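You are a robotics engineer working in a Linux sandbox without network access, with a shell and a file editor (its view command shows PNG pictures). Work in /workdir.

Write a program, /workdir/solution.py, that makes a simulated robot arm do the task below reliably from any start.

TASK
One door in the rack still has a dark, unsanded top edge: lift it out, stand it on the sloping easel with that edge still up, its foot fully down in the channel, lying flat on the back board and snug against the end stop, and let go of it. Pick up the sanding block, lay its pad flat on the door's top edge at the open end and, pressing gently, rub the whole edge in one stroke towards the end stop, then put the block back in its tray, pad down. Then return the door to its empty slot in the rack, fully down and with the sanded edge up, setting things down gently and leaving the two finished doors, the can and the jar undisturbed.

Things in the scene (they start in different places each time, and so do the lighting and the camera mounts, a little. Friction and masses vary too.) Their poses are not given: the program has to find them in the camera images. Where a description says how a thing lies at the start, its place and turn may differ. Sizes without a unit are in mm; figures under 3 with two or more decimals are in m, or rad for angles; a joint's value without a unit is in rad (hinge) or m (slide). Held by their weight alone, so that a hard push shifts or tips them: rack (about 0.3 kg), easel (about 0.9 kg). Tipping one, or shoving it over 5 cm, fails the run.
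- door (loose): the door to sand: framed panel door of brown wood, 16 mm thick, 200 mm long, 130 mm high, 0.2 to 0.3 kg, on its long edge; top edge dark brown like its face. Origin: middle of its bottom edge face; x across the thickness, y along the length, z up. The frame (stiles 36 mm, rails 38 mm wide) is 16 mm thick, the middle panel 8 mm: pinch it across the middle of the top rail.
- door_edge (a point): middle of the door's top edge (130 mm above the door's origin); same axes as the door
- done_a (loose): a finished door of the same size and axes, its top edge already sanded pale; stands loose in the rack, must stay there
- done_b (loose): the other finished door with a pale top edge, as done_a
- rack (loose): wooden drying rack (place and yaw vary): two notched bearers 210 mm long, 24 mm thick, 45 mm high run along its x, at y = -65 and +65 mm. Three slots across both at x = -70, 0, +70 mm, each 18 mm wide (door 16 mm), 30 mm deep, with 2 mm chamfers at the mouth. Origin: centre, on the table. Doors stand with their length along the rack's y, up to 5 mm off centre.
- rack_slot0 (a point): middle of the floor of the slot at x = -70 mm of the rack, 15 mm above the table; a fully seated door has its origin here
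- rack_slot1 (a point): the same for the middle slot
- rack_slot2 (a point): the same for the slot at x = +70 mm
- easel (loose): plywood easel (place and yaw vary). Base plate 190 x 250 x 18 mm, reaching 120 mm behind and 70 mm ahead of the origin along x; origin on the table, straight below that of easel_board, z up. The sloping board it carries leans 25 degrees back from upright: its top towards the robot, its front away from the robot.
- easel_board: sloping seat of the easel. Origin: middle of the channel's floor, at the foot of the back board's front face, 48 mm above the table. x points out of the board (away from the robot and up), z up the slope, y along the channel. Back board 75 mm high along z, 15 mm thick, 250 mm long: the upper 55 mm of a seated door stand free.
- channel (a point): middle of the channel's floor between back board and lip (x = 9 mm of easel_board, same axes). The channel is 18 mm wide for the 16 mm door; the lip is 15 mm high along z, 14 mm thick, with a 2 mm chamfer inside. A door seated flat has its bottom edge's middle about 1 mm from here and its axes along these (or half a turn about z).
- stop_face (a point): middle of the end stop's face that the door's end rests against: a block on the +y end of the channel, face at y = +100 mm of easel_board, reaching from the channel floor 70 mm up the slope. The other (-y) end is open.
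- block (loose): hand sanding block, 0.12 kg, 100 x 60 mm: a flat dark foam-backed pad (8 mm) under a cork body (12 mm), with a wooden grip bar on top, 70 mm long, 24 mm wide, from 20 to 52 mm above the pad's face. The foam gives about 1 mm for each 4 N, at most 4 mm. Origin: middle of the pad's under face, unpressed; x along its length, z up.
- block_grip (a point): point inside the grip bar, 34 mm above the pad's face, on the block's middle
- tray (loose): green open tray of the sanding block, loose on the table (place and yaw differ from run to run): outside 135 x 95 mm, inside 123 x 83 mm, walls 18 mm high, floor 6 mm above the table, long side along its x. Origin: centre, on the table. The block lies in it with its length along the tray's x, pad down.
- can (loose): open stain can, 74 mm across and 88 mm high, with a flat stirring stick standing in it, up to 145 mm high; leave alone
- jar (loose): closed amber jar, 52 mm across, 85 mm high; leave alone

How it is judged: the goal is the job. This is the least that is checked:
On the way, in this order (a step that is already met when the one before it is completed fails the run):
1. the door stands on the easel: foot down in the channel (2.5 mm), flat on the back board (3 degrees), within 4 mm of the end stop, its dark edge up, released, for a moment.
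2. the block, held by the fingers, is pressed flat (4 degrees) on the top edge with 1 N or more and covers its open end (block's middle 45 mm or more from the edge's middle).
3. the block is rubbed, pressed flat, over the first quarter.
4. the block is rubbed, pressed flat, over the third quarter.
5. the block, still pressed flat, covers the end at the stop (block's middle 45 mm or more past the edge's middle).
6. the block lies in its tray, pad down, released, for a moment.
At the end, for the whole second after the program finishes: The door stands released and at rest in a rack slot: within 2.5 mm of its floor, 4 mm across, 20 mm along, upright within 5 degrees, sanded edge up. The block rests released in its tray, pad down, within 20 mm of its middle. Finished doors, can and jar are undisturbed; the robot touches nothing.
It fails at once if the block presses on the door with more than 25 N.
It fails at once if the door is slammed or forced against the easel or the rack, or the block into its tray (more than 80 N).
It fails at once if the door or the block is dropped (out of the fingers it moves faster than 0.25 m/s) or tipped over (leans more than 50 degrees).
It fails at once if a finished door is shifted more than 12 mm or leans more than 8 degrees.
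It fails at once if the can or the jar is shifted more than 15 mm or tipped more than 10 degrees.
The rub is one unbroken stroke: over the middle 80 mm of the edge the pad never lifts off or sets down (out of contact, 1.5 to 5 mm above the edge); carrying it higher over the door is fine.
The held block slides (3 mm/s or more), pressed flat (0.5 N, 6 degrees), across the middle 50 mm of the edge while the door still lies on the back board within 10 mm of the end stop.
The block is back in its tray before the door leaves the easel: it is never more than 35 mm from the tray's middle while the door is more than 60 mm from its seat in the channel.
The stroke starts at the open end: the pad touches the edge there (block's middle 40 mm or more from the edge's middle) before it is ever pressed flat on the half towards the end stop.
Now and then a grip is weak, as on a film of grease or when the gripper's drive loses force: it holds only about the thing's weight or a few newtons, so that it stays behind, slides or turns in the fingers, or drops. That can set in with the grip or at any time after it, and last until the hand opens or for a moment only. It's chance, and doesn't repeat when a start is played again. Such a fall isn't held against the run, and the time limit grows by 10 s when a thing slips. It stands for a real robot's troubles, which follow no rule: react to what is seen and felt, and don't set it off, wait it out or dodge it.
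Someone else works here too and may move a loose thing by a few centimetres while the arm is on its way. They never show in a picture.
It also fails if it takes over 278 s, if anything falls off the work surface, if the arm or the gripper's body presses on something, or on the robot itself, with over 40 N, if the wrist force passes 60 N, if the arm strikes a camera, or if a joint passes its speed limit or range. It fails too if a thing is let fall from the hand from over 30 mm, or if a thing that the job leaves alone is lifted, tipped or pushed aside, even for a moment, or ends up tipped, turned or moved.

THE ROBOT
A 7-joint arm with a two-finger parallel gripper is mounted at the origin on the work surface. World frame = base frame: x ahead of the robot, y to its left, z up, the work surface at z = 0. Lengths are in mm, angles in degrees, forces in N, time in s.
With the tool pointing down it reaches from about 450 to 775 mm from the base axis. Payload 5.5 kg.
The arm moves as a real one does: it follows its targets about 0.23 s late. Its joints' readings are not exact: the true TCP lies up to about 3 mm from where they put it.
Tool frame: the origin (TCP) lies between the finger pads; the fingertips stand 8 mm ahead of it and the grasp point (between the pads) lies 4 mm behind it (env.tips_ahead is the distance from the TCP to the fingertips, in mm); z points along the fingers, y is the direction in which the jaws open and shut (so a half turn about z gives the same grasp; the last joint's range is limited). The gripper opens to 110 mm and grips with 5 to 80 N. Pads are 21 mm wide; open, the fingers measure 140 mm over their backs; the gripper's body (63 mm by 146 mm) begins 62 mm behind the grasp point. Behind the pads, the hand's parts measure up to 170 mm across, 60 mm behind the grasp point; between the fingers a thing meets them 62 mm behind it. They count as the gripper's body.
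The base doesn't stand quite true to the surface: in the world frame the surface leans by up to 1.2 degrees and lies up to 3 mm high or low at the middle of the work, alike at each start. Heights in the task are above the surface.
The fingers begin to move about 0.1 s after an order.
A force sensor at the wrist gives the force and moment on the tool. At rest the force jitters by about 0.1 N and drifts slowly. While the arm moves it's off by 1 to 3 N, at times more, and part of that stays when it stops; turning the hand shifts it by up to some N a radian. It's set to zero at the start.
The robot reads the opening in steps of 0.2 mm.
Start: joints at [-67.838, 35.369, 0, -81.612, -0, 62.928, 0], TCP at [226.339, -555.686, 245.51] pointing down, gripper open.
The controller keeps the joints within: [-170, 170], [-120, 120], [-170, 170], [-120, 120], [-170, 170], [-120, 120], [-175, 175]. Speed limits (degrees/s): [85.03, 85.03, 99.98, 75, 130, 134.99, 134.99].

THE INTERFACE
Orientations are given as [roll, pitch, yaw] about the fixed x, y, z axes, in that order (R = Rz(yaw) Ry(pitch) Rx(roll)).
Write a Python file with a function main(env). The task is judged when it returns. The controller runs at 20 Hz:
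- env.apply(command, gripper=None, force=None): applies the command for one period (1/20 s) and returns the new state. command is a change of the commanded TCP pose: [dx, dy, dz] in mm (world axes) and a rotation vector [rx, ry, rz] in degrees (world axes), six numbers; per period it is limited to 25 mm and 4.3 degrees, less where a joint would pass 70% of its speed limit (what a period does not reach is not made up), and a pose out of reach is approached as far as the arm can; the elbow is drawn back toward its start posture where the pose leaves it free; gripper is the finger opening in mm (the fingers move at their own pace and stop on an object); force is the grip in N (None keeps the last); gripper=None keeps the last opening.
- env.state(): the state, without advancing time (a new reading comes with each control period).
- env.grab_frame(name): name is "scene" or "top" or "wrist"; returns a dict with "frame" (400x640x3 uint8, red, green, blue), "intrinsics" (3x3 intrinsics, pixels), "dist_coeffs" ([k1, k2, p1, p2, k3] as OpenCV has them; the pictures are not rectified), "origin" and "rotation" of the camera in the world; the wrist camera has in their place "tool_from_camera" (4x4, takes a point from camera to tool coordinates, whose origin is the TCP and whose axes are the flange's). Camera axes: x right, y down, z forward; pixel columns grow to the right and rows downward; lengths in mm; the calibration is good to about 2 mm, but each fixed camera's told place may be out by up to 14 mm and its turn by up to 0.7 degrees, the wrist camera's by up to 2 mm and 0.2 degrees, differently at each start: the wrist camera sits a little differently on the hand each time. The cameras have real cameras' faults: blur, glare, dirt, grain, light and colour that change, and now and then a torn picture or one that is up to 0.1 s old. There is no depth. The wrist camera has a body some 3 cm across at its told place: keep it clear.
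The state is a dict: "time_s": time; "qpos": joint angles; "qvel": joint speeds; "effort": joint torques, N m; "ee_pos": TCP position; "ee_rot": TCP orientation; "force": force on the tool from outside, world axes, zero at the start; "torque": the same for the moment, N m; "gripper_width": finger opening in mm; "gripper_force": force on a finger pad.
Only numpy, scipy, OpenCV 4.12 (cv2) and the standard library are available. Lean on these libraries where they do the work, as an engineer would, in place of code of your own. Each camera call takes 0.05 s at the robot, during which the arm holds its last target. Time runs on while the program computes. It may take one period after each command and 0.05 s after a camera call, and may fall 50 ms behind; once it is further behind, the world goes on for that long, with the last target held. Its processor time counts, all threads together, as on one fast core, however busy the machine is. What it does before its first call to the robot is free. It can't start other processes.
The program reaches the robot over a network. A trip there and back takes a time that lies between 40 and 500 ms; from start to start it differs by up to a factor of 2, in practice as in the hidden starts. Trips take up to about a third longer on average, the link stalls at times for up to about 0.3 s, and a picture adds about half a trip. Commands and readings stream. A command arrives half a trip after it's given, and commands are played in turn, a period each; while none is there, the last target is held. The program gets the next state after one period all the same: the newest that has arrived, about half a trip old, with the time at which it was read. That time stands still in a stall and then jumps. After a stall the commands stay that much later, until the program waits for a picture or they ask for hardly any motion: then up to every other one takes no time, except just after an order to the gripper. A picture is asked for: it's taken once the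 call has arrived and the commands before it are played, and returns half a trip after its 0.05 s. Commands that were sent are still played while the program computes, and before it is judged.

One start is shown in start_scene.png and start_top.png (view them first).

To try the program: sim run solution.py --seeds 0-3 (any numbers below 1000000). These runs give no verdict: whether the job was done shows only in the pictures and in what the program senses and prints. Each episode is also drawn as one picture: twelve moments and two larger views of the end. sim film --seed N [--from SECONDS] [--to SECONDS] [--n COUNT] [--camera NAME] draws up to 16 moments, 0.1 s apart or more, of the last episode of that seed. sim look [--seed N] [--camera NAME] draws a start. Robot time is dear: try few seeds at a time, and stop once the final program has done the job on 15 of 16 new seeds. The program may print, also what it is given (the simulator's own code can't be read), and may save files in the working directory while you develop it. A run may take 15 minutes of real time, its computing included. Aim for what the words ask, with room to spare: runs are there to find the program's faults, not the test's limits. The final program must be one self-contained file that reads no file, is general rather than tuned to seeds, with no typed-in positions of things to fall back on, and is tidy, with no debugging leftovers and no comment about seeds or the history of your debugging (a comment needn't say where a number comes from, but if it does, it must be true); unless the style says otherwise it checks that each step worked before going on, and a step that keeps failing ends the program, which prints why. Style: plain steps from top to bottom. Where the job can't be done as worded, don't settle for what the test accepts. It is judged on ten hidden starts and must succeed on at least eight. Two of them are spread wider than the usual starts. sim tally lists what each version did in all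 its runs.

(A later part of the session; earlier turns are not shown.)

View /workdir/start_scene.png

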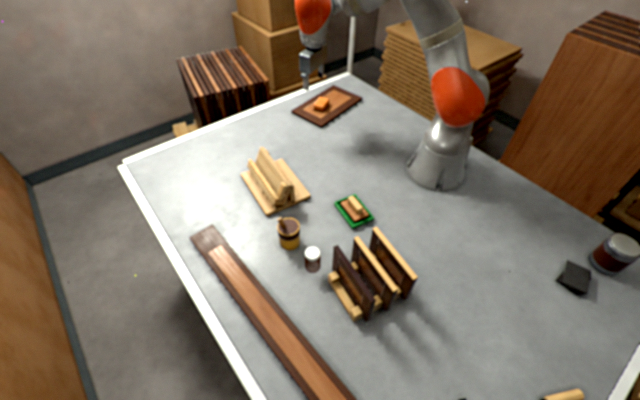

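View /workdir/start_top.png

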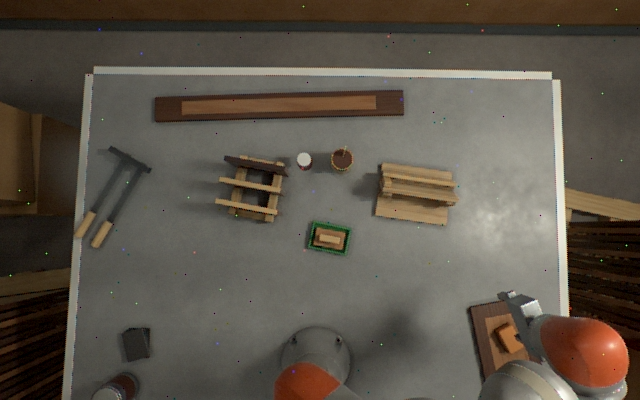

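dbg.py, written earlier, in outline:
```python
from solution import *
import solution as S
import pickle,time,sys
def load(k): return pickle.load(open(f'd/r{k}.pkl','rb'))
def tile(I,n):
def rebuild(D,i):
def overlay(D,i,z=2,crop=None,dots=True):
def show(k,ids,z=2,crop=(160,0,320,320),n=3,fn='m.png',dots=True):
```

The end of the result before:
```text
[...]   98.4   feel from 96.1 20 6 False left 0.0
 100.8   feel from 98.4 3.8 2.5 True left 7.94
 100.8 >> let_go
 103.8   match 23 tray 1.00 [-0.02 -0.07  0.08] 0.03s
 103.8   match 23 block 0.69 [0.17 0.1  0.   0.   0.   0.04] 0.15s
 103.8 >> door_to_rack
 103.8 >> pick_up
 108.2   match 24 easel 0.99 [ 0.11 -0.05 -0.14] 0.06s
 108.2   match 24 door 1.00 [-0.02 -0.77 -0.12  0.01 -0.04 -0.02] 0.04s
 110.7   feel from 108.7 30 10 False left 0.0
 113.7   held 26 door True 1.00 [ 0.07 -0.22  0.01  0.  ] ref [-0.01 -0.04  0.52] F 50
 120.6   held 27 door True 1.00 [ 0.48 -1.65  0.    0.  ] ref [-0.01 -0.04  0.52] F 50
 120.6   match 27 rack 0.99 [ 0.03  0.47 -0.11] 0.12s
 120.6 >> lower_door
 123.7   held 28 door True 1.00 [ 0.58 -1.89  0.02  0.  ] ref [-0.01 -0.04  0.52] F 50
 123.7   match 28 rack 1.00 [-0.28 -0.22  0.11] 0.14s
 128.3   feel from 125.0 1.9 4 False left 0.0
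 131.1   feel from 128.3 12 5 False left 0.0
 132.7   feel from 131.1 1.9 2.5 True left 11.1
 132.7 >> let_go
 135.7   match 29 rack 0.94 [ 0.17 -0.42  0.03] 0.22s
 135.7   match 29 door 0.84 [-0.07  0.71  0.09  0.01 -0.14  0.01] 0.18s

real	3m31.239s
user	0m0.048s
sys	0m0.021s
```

```bash
cd /workdir; cat d/r6.txt; echo; cat d/r5.txt; grep -E "held|feel|cam|block" d/r4.txt; python3 -c "
from dbg import *
show(3,[4,9,10,11,14,16,21,26,27])"
```

View /workdir/m.png

```text
   0.0 >> find_roughly
   1.3 >> survey
   6.5   match 3 easel 0.85 [-8.37 -6.82 -3.48] 1.07s
  10.0   match 4 easel 0.58 [ 0.65 -2.87 -0.02] 0.83s
  13.5   match 5 easel 0.84 [2.98 0.29 0.12] 0.46s
  18.7   match 6 rack 0.69 [-8.98 -0.9   1.94] 1.26s
  22.7   match 7 rack 0.91 [ 2.04 -1.13  0.05] 0.13s
  22.7 cam [-1.08 -2.16  0.05 -0.04 -0.04 -0.07] joints [ 0.    0.01 -0.04 -0.09 -0.21  0.06 -0.08] table [ 0.    0.    7.23 -0.29  1.06  0.  ] trip 0.29439999999999994 easel [ 654.78 -233.1     2.81] rack [526.37 340.93  -9.81] tray [523.91  36.   -48.  ]
  22.7 >> pick_up
  25.7   match 8 rack 0.85 [-0.09 -0.07 -0.  ] 0.46s
  25.7   match 8 door 0.97 [-0.07 -2.2   0.    0.   -0.02  0.04] 0.04s
  28.3   feel from 26.3 30 10 False left 0.0
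  31.4   held 10 door True 0.98 [ 0.04 -0.19  0.02  0.  ] ref [0.07 0.45 2.27] F 50
  39.3   held 11 door True 1.00 [-0.08 -0.17  0.06  0.  ] ref [0.07 0.45 2.27] F 50
  39.3   match 11 easel 0.97 [-0.32 -0.26  0.12] 0.04s
  39.3 >> lower_door
  41.9   held 12 door True 0.98 [-0.17  0.24  0.03  0.  ] ref [0.07 0.45 2.27] F 50
  41.9   match 12 easel 0.91 [-5.15 18.13 -0.06] 0.25s
  43.8   held 13 door True 0.98 [-0.13  0.05  0.07  0.  ] ref [0.07 0.45 2.27] F 50
  43.8   match 13 easel 0.95 [-0.12  0.14  0.01] 0.03s
  48.4   feel from 45.0 1.9 4 False left 0.0
  49.9   feel from 48.4 12 5 False left 0.0
  49.9 >> push_to_stop
  52.1   feel from 49.9 1.9 2.5 True left 10.07
  56.2   feel from 53.3 1.9 1.5 True left 1.97
  57.0 >> let_go
  60.1   match 14 easel 0.98 [ 0.54  0.72 -0.17] 0.09s
  60.1   match 14 door 1.00 [-0.07 -1.09  0.    0.   -0.15 -0.04] 0.06s
  60.1 >> pick_up
  64.5   match 15 tray 1.00 [-14.13  -4.59  -4.86] 0.19s
  64.5   match 15 block 1.00 [7.28 3.55 0.   0.   0.   2.5 ] 0.16s
  66.3   match 16 tray 1.00 [ 0.06 -0.04 -0.04] 0.03s
  66.3   match 16 block 0.94 [7.25 3.31 0.   0.   0.   2.74] 0.03s
  68.7   feel from 66.7 30 10 False left 0.0
  71.8   held 18 block True 0.94 [ 0.   -0.42 -0.02  0.  ] ref [-1.07  0.02  0.16] F 50
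  71.8 >> rub_edge
  76.2   held 19 block True 1.00 [-0.   -0.55  0.12  0.  ] ref [-1.07  0.02  0.16] F 50
  76.2   match 19 easel 0.90 [-0.45 -0.13  0.1 ] 0.06s
  76.2   match 19 door 1.00 [-0.03 -0.93 -0.03  0.01 -0.07 -0.  ] 0.05s
  80.9   feel from 77.9 1.9 2 True left 8.72
  80.9 >> stroke
  83.4   held 20 block True 0.94 [ 0.41  1.04 -0.22  0.  ] ref [-1.07  0.02  0.16] F 50
  91.9   held 21 block True 1.00 [ 0.09 -0.12  0.03  0.  ] ref [-1.07  0.02  0.16] F 50
  92.4 >> block_to_tray
  95.7   held 22 block True 1.00 [0.01 0.66 0.03 0.  ] ref [-1.07  0.02  0.16] F 50
  95.7   match 22 tray 1.00 [-0.13  0.05 -0.05] 0.02s
  98.8   held 23 block True 1.00 [-0.2  -0.38  0.02  0.  ] ref [-1.07  0.02  0.16] F 50
  98.8   match 23 tray 1.00 [ 0.   -0.13  0.09] 0.02s
 101.1   feel from 98.8 20 6 False left 0.0
 103.5   feel from 101.1 3.7 2.5 True left 8.06
 103.5 >> let_go
 106.5   match 24 tray 1.00 [-0.07  0.11 -0.02] 0.03s
 106.5   match 24 block 0.69 [0.31 0.05 0.   0.   0.   0.17] 0.14s
 106.5 >> door_to_rack
 106.5 >> pick_up
 111.0   match 25 easel 1.00 [ 0.15 -0.05 -0.11] 0.06s
 111.0   match 25 door 1.00 [-0.06 -0.81 -0.02  0.01 -0.13 -0.03] 0.04s
 113.4   feel from 111.4 30 10 False left 0.0
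 116.5   match 27 hold 0.67 [ 4.11  9.6  -0.01  0.    0.02 -0.5 ] 0.28s
 116.5   held 27 door True 0.67 [ 4.11  9.6  -0.01 -0.5 ] ref [ 0.02 -0.19  1.15] F 17
 119.3   feel from 116.5 1.9 3 False left 0.0
 122.1   match 28 easel 1.00 [0.2  0.27 0.  ] 0.08s
 122.1   match 28 door 1.00 [-0.05 -1.21  0.01  0.   -0.12 -0.05] 0.04s
 124.5   feel from 122.5 30 10 False left 0.0
 127.5   held 30 door True 1.00 [ 0.02 -0.01  0.    0.  ] ref [0.03 0.19 0.86] F 50
 134.4   held 31 door True 0.81 [ 0.21 -1.54  0.02  0.  ] ref [0.03 0.19 0.86] F 50
 134.4   match 31 rack 0.92 [-0.04  0.14  0.03] 0.13s
 134.4 >> lower_door
 137.6   held 32 door True 0.98 [ 0.22 -1.47  0.02  0.  ] ref [0.03 0.19 0.86] F 50
 137.6   match 32 rack 0.86 [-0.06 -0.11 -0.06] 0.48s
 142.4   feel from 139.0 1.9 4 False left 0.0
 145.1   feel from 142.4 12 5 False left 0.0
 146.8   feel from 145.1 1.9 2.5 True left 11.11
 146.8 >> let_go
 149.9   match 33 rack 0.84 [ 0.14 -0.27  0.04] 0.62s
 149.9   match 33 door 0.94 [-0.08  0.26  0.07  0.   -0.18 -0.07] 0.05s

   0.0 >> find_roughly
   0.8 >> survey
   4.6   match 3 easel 0.90 [13.88 -8.72  1.83] 1.47s
   7.9   match 4 easel 0.84 [ 0.53  0.25 -0.05] 0.29s
  10.9   match 5 easel 0.88 [1.39 0.6  0.11] 0.75s
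  15.2   match 6 rack 0.74 [7.39 4.85 2.02] 0.91s
  18.5   match 7 rack 0.90 [-0.27  0.95 -0.06] 0.18s
  18.5 cam [-0.93 -0.5  -0.59 -0.08  0.04 -0.02] joints [ 0.   -0.08 -0.06 -0.06 -0.22  0.13 -0.04] table [ 0.    0.    7.12 -0.28  0.96  0.  ] trip 0.15000000000000002 easel [ 523.85 -313.06  -10.03] rack [532.66 202.8   -9.88] tray [591.92 -72.   -18.  ]
  18.5 >> pick_up
  21.4   match 8 rack 0.99 [-0.04 -0.04 -0.05] 0.17s
  21.4   match 8 door 1.00 [ 0.02 -0.97  0.    0.    0.01 -0.03] 0.04s
  23.8   feel from 21.9 30 10 False left 0.0
  26.2   held 10 door True 1.00 [-0.02  0.06  0.04  0.  ] ref [0.08 0.39 1.29] F 50
  33.3   held 11 door True 0.95 [-0.01 -0.06  0.08  0.  ] ref [0.08 0.39 1.29] F 50
  33.3   match 11 easel 0.97 [-0.3  -0.12  0.11] 0.04s
  33.3 >> lower_door
  35.5   held 12 door True 0.98 [ 0.03 -0.19  0.12  0.  ] ref [0.08 0.39 1.29] F 50
  35.5   match 12 easel 0.92 [ 0.13 -0.17 -0.11] 0.03s
  39.2   feel from 36.6 2.4 4 False left 0.0
  40.5   feel from 39.2 12 5 False left 0.0
  40.5 >> push_to_stop
  42.5   feel from 40.5 2.4 2.5 True left 9.86
  46.1   feel from 43.8 2.4 1.5 True left 2.17
  46.9 >> let_go
  49.4   match 13 easel 0.98 [ 1.17  0.92 -0.1 ] 0.07s
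  49.4   match 13 door 1.00 [-0.04 -1.5  -0.1   0.01 -0.08 -0.04] 0.04s
  49.4 >> pick_up
  53.8   match 14 tray 1.00 [ 5.12 -2.09 -0.03] 0.22s
  53.8   match 14 block 0.69 [-3.71 -0.09  0.    0.    0.   -0.07] 0.19s
  56.3   feel from 54.4 30 10 False left 0.0
  58.6   held 16 block True 1.00 [-0.08 -0.26 -0.    0.  ] ref [-1.49  0.14  0.81] F 50
  58.6 >> rub_edge
  63.1   match 17 hold 1.00 [ 1.54  2.62 -0.5   0.   -0.04 -0.32] 0.05s
  63.1   held 17 block True 1.00 [ 1.54  2.62 -0.5  -0.32] ref [-1.49  0.14  0.81] F 50
  63.1   match 17 easel 0.90 [-0.38  0.01  0.1 ] 0.10s
  63.1   match 17 door 1.00 [-0.02 -1.27 -0.04  0.01 -0.05 -0.02] 0.05s
  63.1 >> block_to_tray
  66.7   held 18 block True 0.91 [-0.    0.91  0.09  0.  ] ref [-1.49  0.14  0.81] F 50
  66.7   match 18 tray 1.00 [-0.03 -0.02 -0.03] 0.02s
  69.4   held 19 block True 1.00 [-0.11 -0.19  0.03  0.  ] ref [-1.49  0.14  0.81] F 50
  69.4   match 19 tray 1.00 [ 0.18 -0.09  0.12] 0.04s
  71.6   feel from 69.4 20 6 False left 0.0
  73.6   feel from 71.6 4.9 2.5 True left 7.7
  73.6 >> let_go
  76.1   match 20 tray 1.00 [-0.15  0.07 -0.04] 0.03s
  76.1   match 20 block 0.69 [ 0.43 -0.04  0.    0.    0.    0.  ] 0.16s
  76.1 >> pick_up
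  77.1   match 21 tray 1.00 [ 0.09 -0.04  0.04] 0.03s
  77.1   match 21 block 1.00 [-1.54 -0.02  0.    0.    0.   -0.06] 0.17s
  79.5   feel from 77.6 30 10 False left 0.0
  81.8   held 23 block True 0.73 [-0.13 -0.23 -0.01  0.  ] ref [-0.11  0.11  0.68] F 50
  81.8 >> rub_edge
  86.3   held 24 block True 1.00 [-1.06  2.78 -0.51  0.  ] ref [-0.11  0.11  0.68] F 50
  86.3   match 24 easel 0.90 [ 0.05 -0.06  0.01] 0.06s
  86.3   match 24 door 1.00 [-0.02 -1.29 -0.03  0.01 -0.05 -0.02] 0.04s
  91.5   feel from 87.8 2.4 2 True left 5.21
  91.5 >> stroke
  93.8   held 25 block True 1.00 [-0.98  2.81 -0.5   0.  ] ref [-0.11  0.11  0.68] F 50
 102.1   held 26 block True 1.00 [-1.1   2.49 -0.43  0.  ] ref [-0.11  0.11  0.68] F 50
 102.5 >> block_to_tray
 105.7   held 27 block True 1.00 [-1.38  0.87  0.07  0.  ] ref [-0.11  0.11  0.68] F 50
 105.7   match 27 tray 1.00 [-0.07  0.12 -0.12] 0.02s
 108.5   match 28 hold 1.00 [-2.77 -0.4   0.01  0.   -0.02 -0.29] 0.27s
 108.5   held 28 block True 1.00 [-2.77 -0.4   0.01 -0.29] ref [-0.11  0.11  0.68] F 50
 108.5   match 28 tray 1.00 [ 0.14 -0.13  0.08] 0.03s
 110.9   feel from 108.5 20 6 False left 0.0
 113.0   feel from 110.9 4.9 2.5 True left 7.76
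 113.0 >> let_go
 115.5   match 29 tray 1.00 [-0.22  0.14 -0.01] 0.04s
 115.5   match 29 block 0.69 [-1.07 -0.02  0.    0.    0.    0.03] 0.20s
 115.5 >> door_to_rack
 115.5 >> pick_up
 120.0   match 30 easel 0.99 [ 0.14 -0.1  -0.09] 0.10s
 120.0   match 30 door 1.00 [-0.03 -1.3  -0.13  0.01 -0.06 -0.04] 0.06s
 122.3   feel from 120.4 30 10 False left 0.0
 124.8   held 32 door True 1.00 [-0.07  0.28  0.01  0.  ] ref [ 0.01 -0.2   0.18] F 50
 131.6   held 33 door True 1.00 [ 0.24 -1.1  -0.01  0.  ] ref [ 0.01 -0.2   0.18] F 50
 131.6   match 33 rack 0.98 [ 0.12 -0.27 -0.04] 0.14s
 131.6 >> lower_door
 134.4   held 34 door True 0.98 [ 0.27 -1.12  0.03  0.  ] ref [ 0.01 -0.2   0.18] F 50
 134.4   match 34 rack 0.95 [ 0.02  0.24 -0.1 ] 0.11s
 138.2   feel from 135.6 2.4 4 False left 0.0
 140.8   feel from 138.2 12 5 False left 0.0
 142.2   feel from 140.8 2.4 2.5 True left 10.67
 142.2 >> let_go
 144.8   match 35 rack 0.99 [-0.18 -0.13  0.11] 0.23s
 144.8   match 35 door 0.99 [-0.01  0.56  0.03 -0.   -0.03 -0.07] 0.06s
  21.0 cam [ 0.29 -1.86  0.42 -0.07  0.05 -0.07] joints [ 0.   -0.03 -0.06 -0.06 -0.21  0.15 -0.08] table [ 0.    0.    8.08 -0.3   1.02  0.  ] trip 0.24446666666666664 easel [ 636.16 -252.41   -4.21] rack [506.56 201.02  10.  ] tray [563.91  12.    -0.  ]
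  26.9   feel from 24.9 30 10 False left 0.0
  29.6   held 10 door True 0.86 [ 0.07 -0.15  0.09  0.  ] ref [0.15 0.53 1.94] F 50
  36.5   held 11 door True 0.95 [ 0.05 -0.2   0.09  0.  ] ref [0.15 0.53 1.94] F 50
  39.0   held 12 door True 0.89 [-0.05  0.37  0.02  0.  ] ref [0.15 0.53 1.94] F 50
  43.2   feel from 40.1 2.0 4 False left 0.0
  44.6   feel from 43.2 12 5 False left 0.0
  47.2   feel from 44.6 2.0 2.5 True left 9.3
  51.0   feel from 48.3 2.0 1.5 True left 2.36
  59.1   match 14 block 1.00 [0.72 5.87 0.   0.   0.   1.38] 0.13s
  60.9   match 15 block 0.81 [0.81 5.82 0.   0.   0.   1.3 ] 0.24s
  63.3   feel from 61.3 30 10 False left 0.0
  66.0   held 17 block True 1.00 [-0.09 -0.07  0.01  0.  ] ref [-1.41 -0.13  0.1 ] F 50
  70.6   held 18 block True 0.82 [1.55 0.5  0.07 0.13] ref [-1.41 -0.13  0.1 ] F 50
  75.9   feel from 72.4 2.0 2 True left 7.28
  78.3   held 19 block True 1.00 [1.76 0.65 0.13 0.73] ref [-1.41 -0.13  0.1 ] F 50
  87.0   held 20 block True 1.00 [1.63 0.57 0.1  0.62] ref [-1.41 -0.13  0.1 ] F 50
  87.6 >> block_to_tray
  91.2   held 21 block True 0.82 [-0.11  1.01  0.08  0.  ] ref [-1.41 -0.13  0.1 ] F 50
  94.2   held 22 block True 1.00 [-0.11 -0.18  0.13  0.  ] ref [-1.41 -0.13  0.1 ] F 50
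  96.5   feel from 94.2 20 6 False left 0.0
  98.8   feel from 96.5 4.0 2.5 True left 7.74
 101.5   match 23 block 1.00 [-0.88  0.32  0.    0.    0.    0.05] 0.03s
 108.4   feel from 106.5 30 10 False left 0.0
 111.2   held 26 door True 0.86 [ 0.13 -0.58  0.11  0.  ] ref [-0.    0.01  0.54] F 50
 117.8   held 27 door True 0.95 [ 0.49 -2.14  0.07  0.  ] ref [-0.    0.01  0.54] F 50
 121.0   held 28 door True 0.82 [ 0.22 -0.89 -0.03  0.  ] ref [-0.    0.01  0.54] F 50
 125.4   feel from 122.3 2.0 4 False left 0.0
 128.1   feel from 125.4 12 5 False left 0.0
 129.8   feel from 128.1 2.0 2.5 True left 10.67
```

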